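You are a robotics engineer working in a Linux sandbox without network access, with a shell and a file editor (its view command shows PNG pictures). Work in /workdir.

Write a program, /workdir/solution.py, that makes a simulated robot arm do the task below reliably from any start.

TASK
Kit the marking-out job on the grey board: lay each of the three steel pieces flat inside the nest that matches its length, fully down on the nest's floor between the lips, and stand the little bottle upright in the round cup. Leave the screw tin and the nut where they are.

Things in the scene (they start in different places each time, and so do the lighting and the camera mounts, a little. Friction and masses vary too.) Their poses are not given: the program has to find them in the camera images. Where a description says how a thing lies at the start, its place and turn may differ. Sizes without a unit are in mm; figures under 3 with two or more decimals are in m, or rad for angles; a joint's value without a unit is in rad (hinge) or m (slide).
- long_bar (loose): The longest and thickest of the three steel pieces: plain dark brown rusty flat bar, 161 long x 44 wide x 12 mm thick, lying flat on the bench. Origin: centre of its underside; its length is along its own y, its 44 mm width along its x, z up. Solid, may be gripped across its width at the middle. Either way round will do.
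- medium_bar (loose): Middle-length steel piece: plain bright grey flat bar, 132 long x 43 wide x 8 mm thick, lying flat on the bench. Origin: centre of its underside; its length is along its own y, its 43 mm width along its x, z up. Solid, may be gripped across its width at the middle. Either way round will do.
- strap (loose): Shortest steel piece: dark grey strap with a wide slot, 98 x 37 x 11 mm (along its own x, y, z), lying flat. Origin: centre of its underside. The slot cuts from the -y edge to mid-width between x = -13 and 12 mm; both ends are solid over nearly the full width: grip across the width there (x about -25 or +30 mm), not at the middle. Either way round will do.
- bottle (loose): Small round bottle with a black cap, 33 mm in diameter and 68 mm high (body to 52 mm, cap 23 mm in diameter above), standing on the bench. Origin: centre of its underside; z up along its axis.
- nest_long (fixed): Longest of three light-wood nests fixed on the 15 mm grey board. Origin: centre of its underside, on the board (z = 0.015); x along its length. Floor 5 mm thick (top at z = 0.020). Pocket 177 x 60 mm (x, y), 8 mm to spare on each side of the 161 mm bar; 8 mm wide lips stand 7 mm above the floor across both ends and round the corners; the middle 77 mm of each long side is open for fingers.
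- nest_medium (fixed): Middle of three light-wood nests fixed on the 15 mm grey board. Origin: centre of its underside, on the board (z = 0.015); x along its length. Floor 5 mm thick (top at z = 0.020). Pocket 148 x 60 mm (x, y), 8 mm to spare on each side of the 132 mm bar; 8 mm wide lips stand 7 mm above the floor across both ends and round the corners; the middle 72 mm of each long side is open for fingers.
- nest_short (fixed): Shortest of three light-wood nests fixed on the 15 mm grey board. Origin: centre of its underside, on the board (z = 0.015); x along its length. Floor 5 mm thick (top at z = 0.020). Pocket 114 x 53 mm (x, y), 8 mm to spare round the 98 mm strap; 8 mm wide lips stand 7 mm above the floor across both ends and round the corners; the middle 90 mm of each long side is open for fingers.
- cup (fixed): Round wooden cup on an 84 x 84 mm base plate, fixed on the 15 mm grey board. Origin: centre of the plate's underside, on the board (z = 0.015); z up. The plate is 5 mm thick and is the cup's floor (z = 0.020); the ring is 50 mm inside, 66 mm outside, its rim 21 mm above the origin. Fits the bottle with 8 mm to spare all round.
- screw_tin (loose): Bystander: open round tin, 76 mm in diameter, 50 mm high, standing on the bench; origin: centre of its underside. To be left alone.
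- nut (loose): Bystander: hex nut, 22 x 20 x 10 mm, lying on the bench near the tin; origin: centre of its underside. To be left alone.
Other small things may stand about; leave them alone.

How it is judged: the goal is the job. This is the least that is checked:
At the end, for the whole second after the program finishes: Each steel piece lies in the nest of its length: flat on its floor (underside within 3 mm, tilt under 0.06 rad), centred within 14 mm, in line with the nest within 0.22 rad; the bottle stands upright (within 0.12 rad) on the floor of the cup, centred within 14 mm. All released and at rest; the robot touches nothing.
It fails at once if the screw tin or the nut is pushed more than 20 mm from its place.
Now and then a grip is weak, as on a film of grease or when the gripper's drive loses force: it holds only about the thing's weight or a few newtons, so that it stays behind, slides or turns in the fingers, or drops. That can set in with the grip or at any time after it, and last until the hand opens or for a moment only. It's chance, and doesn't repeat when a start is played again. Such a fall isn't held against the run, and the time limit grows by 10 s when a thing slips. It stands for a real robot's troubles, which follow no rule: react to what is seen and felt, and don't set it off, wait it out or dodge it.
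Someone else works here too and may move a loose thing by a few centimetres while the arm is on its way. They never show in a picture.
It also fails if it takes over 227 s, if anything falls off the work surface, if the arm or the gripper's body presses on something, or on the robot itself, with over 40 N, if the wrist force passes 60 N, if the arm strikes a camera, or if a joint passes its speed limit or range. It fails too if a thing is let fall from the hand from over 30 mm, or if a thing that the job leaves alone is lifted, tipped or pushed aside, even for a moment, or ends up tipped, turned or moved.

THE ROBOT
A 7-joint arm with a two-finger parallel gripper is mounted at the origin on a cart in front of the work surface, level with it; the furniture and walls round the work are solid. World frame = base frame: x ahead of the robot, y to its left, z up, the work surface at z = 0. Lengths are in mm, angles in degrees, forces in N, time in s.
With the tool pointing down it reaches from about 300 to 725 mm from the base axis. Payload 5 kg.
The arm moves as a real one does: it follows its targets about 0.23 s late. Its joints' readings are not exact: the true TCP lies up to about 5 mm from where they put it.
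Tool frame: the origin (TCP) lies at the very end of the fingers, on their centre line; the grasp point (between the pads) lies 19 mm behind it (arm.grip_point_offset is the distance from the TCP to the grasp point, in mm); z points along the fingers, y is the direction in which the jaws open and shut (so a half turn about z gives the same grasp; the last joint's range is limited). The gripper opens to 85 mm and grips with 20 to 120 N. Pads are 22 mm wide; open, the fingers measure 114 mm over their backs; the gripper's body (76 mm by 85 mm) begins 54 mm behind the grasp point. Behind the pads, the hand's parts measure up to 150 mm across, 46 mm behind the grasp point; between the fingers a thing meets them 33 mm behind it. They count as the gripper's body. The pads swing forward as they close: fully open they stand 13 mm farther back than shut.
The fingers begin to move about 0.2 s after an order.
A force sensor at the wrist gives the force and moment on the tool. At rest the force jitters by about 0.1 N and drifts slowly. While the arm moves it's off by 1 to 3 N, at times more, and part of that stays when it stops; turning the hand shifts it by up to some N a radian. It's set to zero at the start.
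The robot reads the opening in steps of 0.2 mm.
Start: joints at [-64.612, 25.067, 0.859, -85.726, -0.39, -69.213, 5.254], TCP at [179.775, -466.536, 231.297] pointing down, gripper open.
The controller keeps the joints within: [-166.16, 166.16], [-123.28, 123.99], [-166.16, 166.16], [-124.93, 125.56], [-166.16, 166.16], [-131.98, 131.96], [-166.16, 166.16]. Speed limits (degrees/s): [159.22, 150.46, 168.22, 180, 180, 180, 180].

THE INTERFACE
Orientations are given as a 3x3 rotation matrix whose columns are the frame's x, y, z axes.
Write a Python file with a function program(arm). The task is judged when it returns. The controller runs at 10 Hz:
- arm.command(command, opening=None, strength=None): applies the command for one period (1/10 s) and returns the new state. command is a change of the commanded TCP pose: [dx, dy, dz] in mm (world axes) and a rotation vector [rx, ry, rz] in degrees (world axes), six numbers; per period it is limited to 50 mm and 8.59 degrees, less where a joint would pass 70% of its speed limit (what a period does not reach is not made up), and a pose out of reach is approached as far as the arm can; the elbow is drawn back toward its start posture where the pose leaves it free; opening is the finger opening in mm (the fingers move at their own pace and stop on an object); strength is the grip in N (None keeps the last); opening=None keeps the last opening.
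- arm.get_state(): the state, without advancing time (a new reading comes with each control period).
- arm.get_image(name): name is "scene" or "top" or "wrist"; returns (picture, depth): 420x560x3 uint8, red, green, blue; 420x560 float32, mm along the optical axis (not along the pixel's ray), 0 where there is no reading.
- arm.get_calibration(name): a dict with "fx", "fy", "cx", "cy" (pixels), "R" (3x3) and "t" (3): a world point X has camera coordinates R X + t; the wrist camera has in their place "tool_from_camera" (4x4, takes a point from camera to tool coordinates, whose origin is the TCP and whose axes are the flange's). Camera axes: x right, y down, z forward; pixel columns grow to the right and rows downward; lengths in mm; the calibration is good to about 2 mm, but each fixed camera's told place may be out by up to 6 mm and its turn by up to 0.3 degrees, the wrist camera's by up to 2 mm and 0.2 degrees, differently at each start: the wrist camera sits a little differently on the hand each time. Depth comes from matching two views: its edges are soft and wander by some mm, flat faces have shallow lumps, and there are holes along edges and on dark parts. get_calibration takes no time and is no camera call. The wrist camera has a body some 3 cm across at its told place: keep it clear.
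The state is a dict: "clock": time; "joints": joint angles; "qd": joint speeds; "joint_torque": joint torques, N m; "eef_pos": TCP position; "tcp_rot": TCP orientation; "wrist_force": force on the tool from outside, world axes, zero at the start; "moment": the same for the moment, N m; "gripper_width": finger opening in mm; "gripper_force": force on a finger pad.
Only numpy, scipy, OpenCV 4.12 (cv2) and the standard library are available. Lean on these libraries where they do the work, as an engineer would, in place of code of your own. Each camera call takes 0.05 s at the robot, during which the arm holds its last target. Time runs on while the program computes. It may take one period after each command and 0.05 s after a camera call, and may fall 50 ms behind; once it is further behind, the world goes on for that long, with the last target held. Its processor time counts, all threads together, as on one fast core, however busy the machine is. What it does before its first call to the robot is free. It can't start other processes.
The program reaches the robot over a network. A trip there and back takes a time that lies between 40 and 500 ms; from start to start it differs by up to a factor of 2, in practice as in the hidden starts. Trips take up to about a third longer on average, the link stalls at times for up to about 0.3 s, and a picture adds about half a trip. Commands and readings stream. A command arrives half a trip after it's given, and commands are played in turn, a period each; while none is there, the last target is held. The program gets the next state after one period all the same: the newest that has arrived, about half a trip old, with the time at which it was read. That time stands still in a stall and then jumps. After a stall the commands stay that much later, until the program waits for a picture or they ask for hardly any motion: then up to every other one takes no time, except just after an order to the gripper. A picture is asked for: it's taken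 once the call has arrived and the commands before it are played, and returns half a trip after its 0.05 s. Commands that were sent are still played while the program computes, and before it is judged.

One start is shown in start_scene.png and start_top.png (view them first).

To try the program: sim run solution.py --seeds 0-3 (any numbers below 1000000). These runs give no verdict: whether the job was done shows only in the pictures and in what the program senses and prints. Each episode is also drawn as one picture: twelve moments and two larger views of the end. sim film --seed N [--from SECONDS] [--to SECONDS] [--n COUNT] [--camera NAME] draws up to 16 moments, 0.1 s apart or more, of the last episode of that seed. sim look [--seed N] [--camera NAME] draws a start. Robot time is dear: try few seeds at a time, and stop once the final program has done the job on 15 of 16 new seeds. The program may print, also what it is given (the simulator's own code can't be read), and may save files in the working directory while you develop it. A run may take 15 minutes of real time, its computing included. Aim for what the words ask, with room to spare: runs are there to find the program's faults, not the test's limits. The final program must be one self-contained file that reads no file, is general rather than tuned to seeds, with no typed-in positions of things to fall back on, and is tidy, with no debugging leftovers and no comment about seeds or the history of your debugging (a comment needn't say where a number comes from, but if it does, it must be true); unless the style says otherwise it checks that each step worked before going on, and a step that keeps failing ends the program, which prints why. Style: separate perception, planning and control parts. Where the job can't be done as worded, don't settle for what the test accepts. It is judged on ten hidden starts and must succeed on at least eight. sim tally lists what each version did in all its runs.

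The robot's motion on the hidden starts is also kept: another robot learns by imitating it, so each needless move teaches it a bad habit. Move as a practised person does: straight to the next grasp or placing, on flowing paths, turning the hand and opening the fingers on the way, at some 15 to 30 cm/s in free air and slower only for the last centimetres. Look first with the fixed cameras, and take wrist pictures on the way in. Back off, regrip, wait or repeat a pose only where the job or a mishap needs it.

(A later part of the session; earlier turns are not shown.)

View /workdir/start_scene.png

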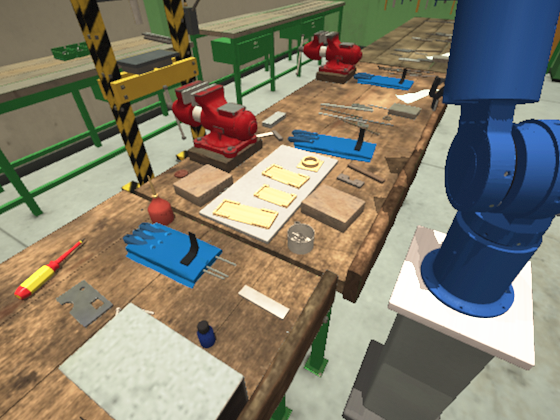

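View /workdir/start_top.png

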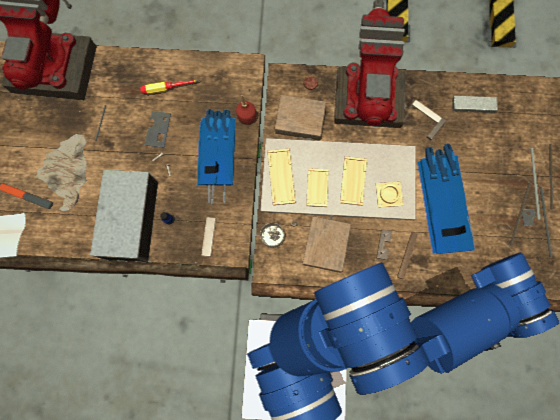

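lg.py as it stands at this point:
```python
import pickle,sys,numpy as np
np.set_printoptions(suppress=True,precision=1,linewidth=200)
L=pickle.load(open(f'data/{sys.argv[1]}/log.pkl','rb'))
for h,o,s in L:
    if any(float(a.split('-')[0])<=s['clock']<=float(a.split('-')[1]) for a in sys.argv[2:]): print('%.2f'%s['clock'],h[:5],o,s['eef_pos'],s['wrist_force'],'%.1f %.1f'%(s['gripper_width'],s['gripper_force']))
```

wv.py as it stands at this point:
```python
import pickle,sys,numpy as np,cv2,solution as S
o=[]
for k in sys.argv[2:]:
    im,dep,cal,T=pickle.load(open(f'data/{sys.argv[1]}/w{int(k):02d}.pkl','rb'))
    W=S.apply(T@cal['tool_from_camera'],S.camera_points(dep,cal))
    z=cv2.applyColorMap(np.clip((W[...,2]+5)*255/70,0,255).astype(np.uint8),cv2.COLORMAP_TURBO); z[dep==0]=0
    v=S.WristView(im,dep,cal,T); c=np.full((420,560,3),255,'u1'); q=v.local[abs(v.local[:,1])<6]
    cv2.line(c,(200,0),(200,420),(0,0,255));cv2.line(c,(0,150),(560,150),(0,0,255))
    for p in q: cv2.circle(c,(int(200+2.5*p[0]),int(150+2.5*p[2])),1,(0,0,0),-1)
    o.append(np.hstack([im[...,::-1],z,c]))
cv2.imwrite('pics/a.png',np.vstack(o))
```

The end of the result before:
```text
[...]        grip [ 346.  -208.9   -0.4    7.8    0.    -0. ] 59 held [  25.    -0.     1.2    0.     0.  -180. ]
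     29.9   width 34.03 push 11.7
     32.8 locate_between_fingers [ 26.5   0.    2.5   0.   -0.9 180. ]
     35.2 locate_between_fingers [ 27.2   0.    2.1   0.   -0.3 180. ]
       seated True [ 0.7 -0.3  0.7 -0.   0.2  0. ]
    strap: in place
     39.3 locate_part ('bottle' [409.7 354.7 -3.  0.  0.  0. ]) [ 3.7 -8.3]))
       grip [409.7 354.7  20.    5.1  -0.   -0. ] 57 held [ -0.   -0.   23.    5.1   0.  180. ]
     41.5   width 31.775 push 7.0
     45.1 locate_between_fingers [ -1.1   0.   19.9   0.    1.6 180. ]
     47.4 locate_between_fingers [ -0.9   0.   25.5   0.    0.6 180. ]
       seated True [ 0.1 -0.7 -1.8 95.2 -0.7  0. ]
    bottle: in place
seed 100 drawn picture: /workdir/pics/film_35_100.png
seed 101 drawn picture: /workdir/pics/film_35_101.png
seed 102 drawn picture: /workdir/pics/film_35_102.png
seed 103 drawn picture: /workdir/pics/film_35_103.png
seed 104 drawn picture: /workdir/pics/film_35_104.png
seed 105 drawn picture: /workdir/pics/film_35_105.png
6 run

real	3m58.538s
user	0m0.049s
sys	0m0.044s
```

```bash
cd /workdir; python3 lg.py r70693 16.5-18 28.5-29.9; echo; python3 lg.py r48632 5.8-7.5 10.9-12.6; ls data/r48632 data/r6844 | tr '\n' ' '; python3 wv.py r48632 $(ls data/r48632 | tail -1 | tr -dc 0-9); cp pics/a.png pics/b.png; python3 wv.py r6844 7 9 10 11;cp pics/a.png pics/c.png; python3 wv.py r70693 4 7;  python3 -c "
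import cv2,numpy as np
cv2.imwrite('pics/b.png',np.vstack([cv2.imread(f'pics/{k}.png') for k in 'ba']))"
```

View /workdir/pics/b.png

View /workdir/pics/c.png

```text
16.60 [ 346.  -189.6   -1.4    2.1    0. ] 0 [ 345.8 -190.1    3.5] [0.2 0.4 0.2] 34.4 0.0
16.69 [ 346.  -189.6   -0.9    2.1    0. ] 0 [ 346.  -190.     1.2] [ 0.3 -0.1  0.1] 34.4 0.0
16.79 [ 346.  -189.6   -0.5    2.1    0. ] 0 [ 346.2 -189.8   -0. ] [ 0.3  0.  -0.1] 34.4 0.0
16.89 [ 346.  -189.6   -0.5    2.1    0. ] 0 [ 346.2 -189.4   -0.8] [ 0.2 -0.2 -0.1] 34.4 0.0
17.00 [ 346.  -189.6   -0.5    2.1    0. ] 0 [ 345.9 -188.9   -1.3] [ 0.  -0.1 -0.3] 34.4 0.0
17.09 [ 346.  -189.6   -0.5    2.1    0. ] 0 [ 345.9 -188.7   -1.4] [-0.8 -5.8  8.1] 27.5 4.6
17.20 [ 346.  -189.6   -0.5    2.1    0. ] 0 [ 346.  -188.7   -1.3] [ 3.7  8.3 59.2] 19.7 29.5
17.29 [ 346.  -189.6   -0.3    2.1    0. ] 0 [ 345.9 -188.6   -1.2] [ 7.3  4.7 45.7] 19.7 23.3
17.39 [ 346.  -189.6    0.3    2.1    0. ] 0 [ 345.9 -188.9   -1. ] [ 6.9 -0.5 17.2] 19.3 32.2
17.50 [ 346.8 -190.     1.     2.1    0. ] 0 [ 345.9 -188.9   -1. ] [ 8.  -3.7  6.9] 19.3 27.9
17.58 [ 348.7 -191.2    3.3    2.1    0. ] 0 [ 345.8 -188.8   -0.9] [ 3.4 -1.5  0.8] 19.3 25.6
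17.69 [ 350.9 -192.4    9.1    2.1    0. ] 0 [ 345.4 -188.8   -0.8] [ 0.3  0.  -2.8] 19.3 24.5
17.78 [ 353.1 -193.7   18.7    2.1    0. ] 0 [ 345.8 -189.6   -0.4] [-0.3  0.2 -2.9] 19.3 24.5
17.90 [ 354.4 -194.4   32.4    2.1    0. ] 0 [ 346.6 -190.2    0.5] [ 0.1  0.  -2.4] 19.3 24.5
18.00 [ 356.  -193.7   47.8    2.1    0. ] 0 [ 346.9 -190.3    1.2] [ 0.2 -0.1 -2.8] 19.3 24.5
28.57 [450.9 371.6  -3.3  11.3   0. ] 0 [451.1 371.   -1.2] [-0.2 -0.1 -0. ] 59.0 0.0
28.68 [450.9 371.6  -2.9  11.3   0. ] 0 [451.6 370.7  -2.4] [-0.4 -0.1  0.2] 59.0 0.0
28.77 [450.9 371.6  -2.9  11.3   0. ] 0 [451.9 370.4  -2.9] [-0.1 -0.1  0. ] 59.0 0.0
28.88 [450.9 371.6  -2.9  11.3   0. ] 0 [452.1 370.   -3.1] [-0.2 -0.3 -0.1] 59.0 0.0
28.98 [450.9 371.6  -2.9  11.3   0. ] 0 [452.3 369.6  -3.2] [ 0.1 -0.3 -0.1] 51.9 0.0
29.07 [450.9 371.6  -2.9  11.3   0. ] 0 [452.6 369.3  -2.9] [-12.1   9.9  30.8] 37.3 16.5
29.18 [450.9 371.6  -2.9  11.3   0. ] 0 [452.8 368.8  -2.8] [-13.9  -2.9  45.8] 35.3 22.9
29.27 [450.9 371.6  -0.8  11.3   0. ] 0 [452.8 368.9  -2.7] [-10.6  -2.9  39.9] 35.3 19.9
29.37 [450.9 371.6   5.5  11.3   0. ] 0 [452.8 368.8  -2.7] [-8.4 -3.3 36.7] 35.3 18.5
29.48 [450.9 371.6  16.1  11.3   0. ] 0 [453.  369.1  -2.6] [ 4.8  3.8 34.9] 34.2 39.7
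29.57 [450.9 371.6  30.9  11.3   0. ] 0 [453.  369.   -2.6] [ 3.6  8.4 32.9] 34.2 38.6
29.68 [451.2 371.1  47.9  11.3   0. ] 0 [453.  369.   -2.6] [ 7.4  9.1 29.2] 34.2 36.6
29.77 [452.7 368.6  65.2  11.1   0. ] 0 [453.  369.   -2.6] [ 9.1 10.  23.8] 34.2 33.7
29.88 [456.  363.1  83.2  10.9   0. ] 0 [451.2 368.   -1.6] [ 0.8  0.2 -2.8] 34.0 25.0

5.86 [ 391.9 -354.6   -0.2    7.     0. ] 0 [ 389.6 -353.1   -1.5] [-0.   0.4  0. ] 53.9 0.0
5.95 [ 391.9 -354.6   -0.2    7.     0. ] 0 [ 390.4 -353.6   -1.3] [0.4 0.5 0.4] 53.9 0.0
6.06 [ 391.9 -354.6   -0.2    7.     0. ] 0 [ 391.6 -354.6   -0.7] [0.7 0.3 0.3] 44.5 0.0
6.16 [ 391.9 -354.6   -0.2    7.     0. ] 0 [ 392.1 -354.9   -0.3] [0.2 2.4 7.3] 29.5 7.5
6.26 [ 391.9 -354.6   -0.2    7.     0. ] 0 [ 392.5 -355.2    0.2] [ 0.3  0.8 -2.3] 29.1 26.0
6.36 [ 391.9 -354.6    1.9    7.     0. ] 0 [ 392.8 -355.4    0.4] [ 0.3  0.5 -2. ] 29.1 26.0
6.46 [ 391.9 -354.6    8.1    7.     0. ] 0 [ 393.  -355.5    0.2] [-0.4  1.8  2.9] 29.1 26.0
6.56 [ 393.  -353.1   18.3    7.     0. ] 0 [ 393.1 -355.6    0.2] [-0.4  1.3  2.3] 29.1 25.9
6.66 [ 396.5 -348.2   32.2    7.     0. ] 0 [ 393.2 -355.6    0.4] [ 1.3  0.2 -1.9] 29.1 25.2
6.76 [ 402.7 -339.8   47.8    7.1    0. ] 0 [ 391.5 -354.3    0.9] [ 0.3  0.2 -2.3] 28.9 24.8
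6.86 [ 411.7 -327.3   62.2    7.2    0. ] 0 [ 389.9 -352.5    3. ] [ 0.3  0.7 -2.8] 28.7 24.8
6.96 [ 423.  -311.8   73.6    7.3    0. ] 0 [ 390.8 -351.3   11.9] [-0.2  0.1 -0.3] 18.5 0.0
7.06 [ 430.4 -301.7   78.1    7.3    0. ] 0 [ 395.1 -348.6   26.7] [-0.1 -0.6 -0.6] 2.5 0.0
7.16 [ 433.4 -297.5   79.9    7.4    0. ] 0 [ 402.  -342.3   43. ] [-0.  -0.3  0.6] 0.0 0.0
7.26 [ 433.4 -297.5   79.9    7.4    0. ] 0 [ 410.8 -331.7   57.6] [ 0.  -0.6  0.2] 0.0 0.0
7.36 [ 433.4 -297.5   79.9    7.4    0. ] 0 [ 420.6 -318.8   68.6] [0.2 0.7 0.5] 0.0 0.0
7.46 [ 431.7 -299.4   80.3    7.3    0. ] 0 [ 428.3 -307.6   75. ] [0.4 1.2 0.1] 0.0 0.0
10.94 [ 387.6 -342.1    0.3    6.4    0. ] 0 [ 387.8 -342.5    0.3] [0.3 0.6 0.3] 53.9 0.0
11.03 [ 387.6 -342.1    0.3    6.4    0. ] 0 [ 387.6 -342.4    0. ] [0.4 0.8 0.1] 53.9 0.0
11.14 [ 387.6 -342.1    0.3    6.4    0. ] 0 [ 387.5 -342.3    0. ] [ 0.   0.7 -0.1] 44.5 0.0
11.24 [ 387.6 -342.1    0.3    6.4    0. ] 0 [ 387.4 -342.2    0. ] [-1.9  7.1 10.2] 29.5 8.2
11.34 [ 387.6 -342.1    0.3    6.4    0. ] 0 [ 387.5 -342.3    0.2] [ 3.1 -0.6  8.9] 29.1 26.7
11.44 [ 387.6 -342.1    2.3    6.4    0. ] 0 [ 387.3 -342.1    0.1] [0.8 0.3 2.5] 29.1 26.2
11.53 [ 387.6 -342.1    8.5    6.4    0. ] 0 [ 387.2 -342.     0.2] [ 0.6  0.4 -1.2] 29.1 25.8
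11.64 [ 388.6 -340.7   18.7    6.4    0. ] 0 [ 387.2 -341.9    0.2] [ 0.5  0.3 -1.4] 29.3 15.5
11.74 [ 392.  -336.4   32.9    6.4    0. ] 0 [ 387.1 -341.9    0.2] [ 0.4  0.4 -1.5] 29.5 15.3
11.84 [ 397.9 -328.7   49.     6.5    0. ] 0 [ 386.2 -341.2    0.3] [ 0.6  0.  -0.5] 29.5 15.1
11.94 [ 406.7 -317.3   63.9    6.6    0. ] 0 [ 384.5 -339.5    3. ] [ 0.3  0.4 -1.6] 29.5 11.8
12.04 [ 417.8 -303.    75.6    6.7    0. ] 0 [ 386.3 -339.    12.9] [ 0.4  0.4 -0.6] 19.9 0.0
12.14 [ 425.2 -293.4   80.1    6.8    0. ] 0 [ 390.7 -336.7   27.8] [-0.4 -0.1  0.4] 3.9 0.0
12.24 [ 428.3 -289.5   82.     6.8    0. ] 0 [ 397.2 -331.    44.1] [-0.4  0.1  0.6] 0.0 0.0
12.34 [ 428.3 -289.5   82.     6.8    0. ] 0 [ 405.7 -321.6   59. ] [-0.1  0.6 -0.6] 0.0 0.0
12.44 [ 428.3 -289.5   82.     6.8    0. ] 0 [ 415.2 -310.    70.4] [0.5 1.5 0.5] 0.0 0.0
12.54 [ 426.5 -291.2   82.3    6.8    0. ] 0 [ 422.6 -299.7   77.1] [0.6 1.4 0. ] 0.0 0.0
data/r48632: f01.pkl f02.pkl f03.pkl f04.pkl log.pkl w01.pkl w02.pkl w03.pkl w04.pkl w05.pkl w06.pkl w07.pkl w08.pkl w09.pkl w10.pkl w11.pkl w12.pkl w13.pkl w14.pkl w15.pkl w16.pkl  data/r6844: f01.pkl f02.pkl log.pkl w01.pkl w02.pkl w03.pkl w04.pkl w05.pkl w06.pkl w07.pkl w08.pkl w09.pkl w10.pkl w11.pkl w12.pkl w13.pkl w14.pkl w15.pkl w16.pkl w17.pkl w18.pkl w19.pkl w20.pkl w21.pkl w22.pkl
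```

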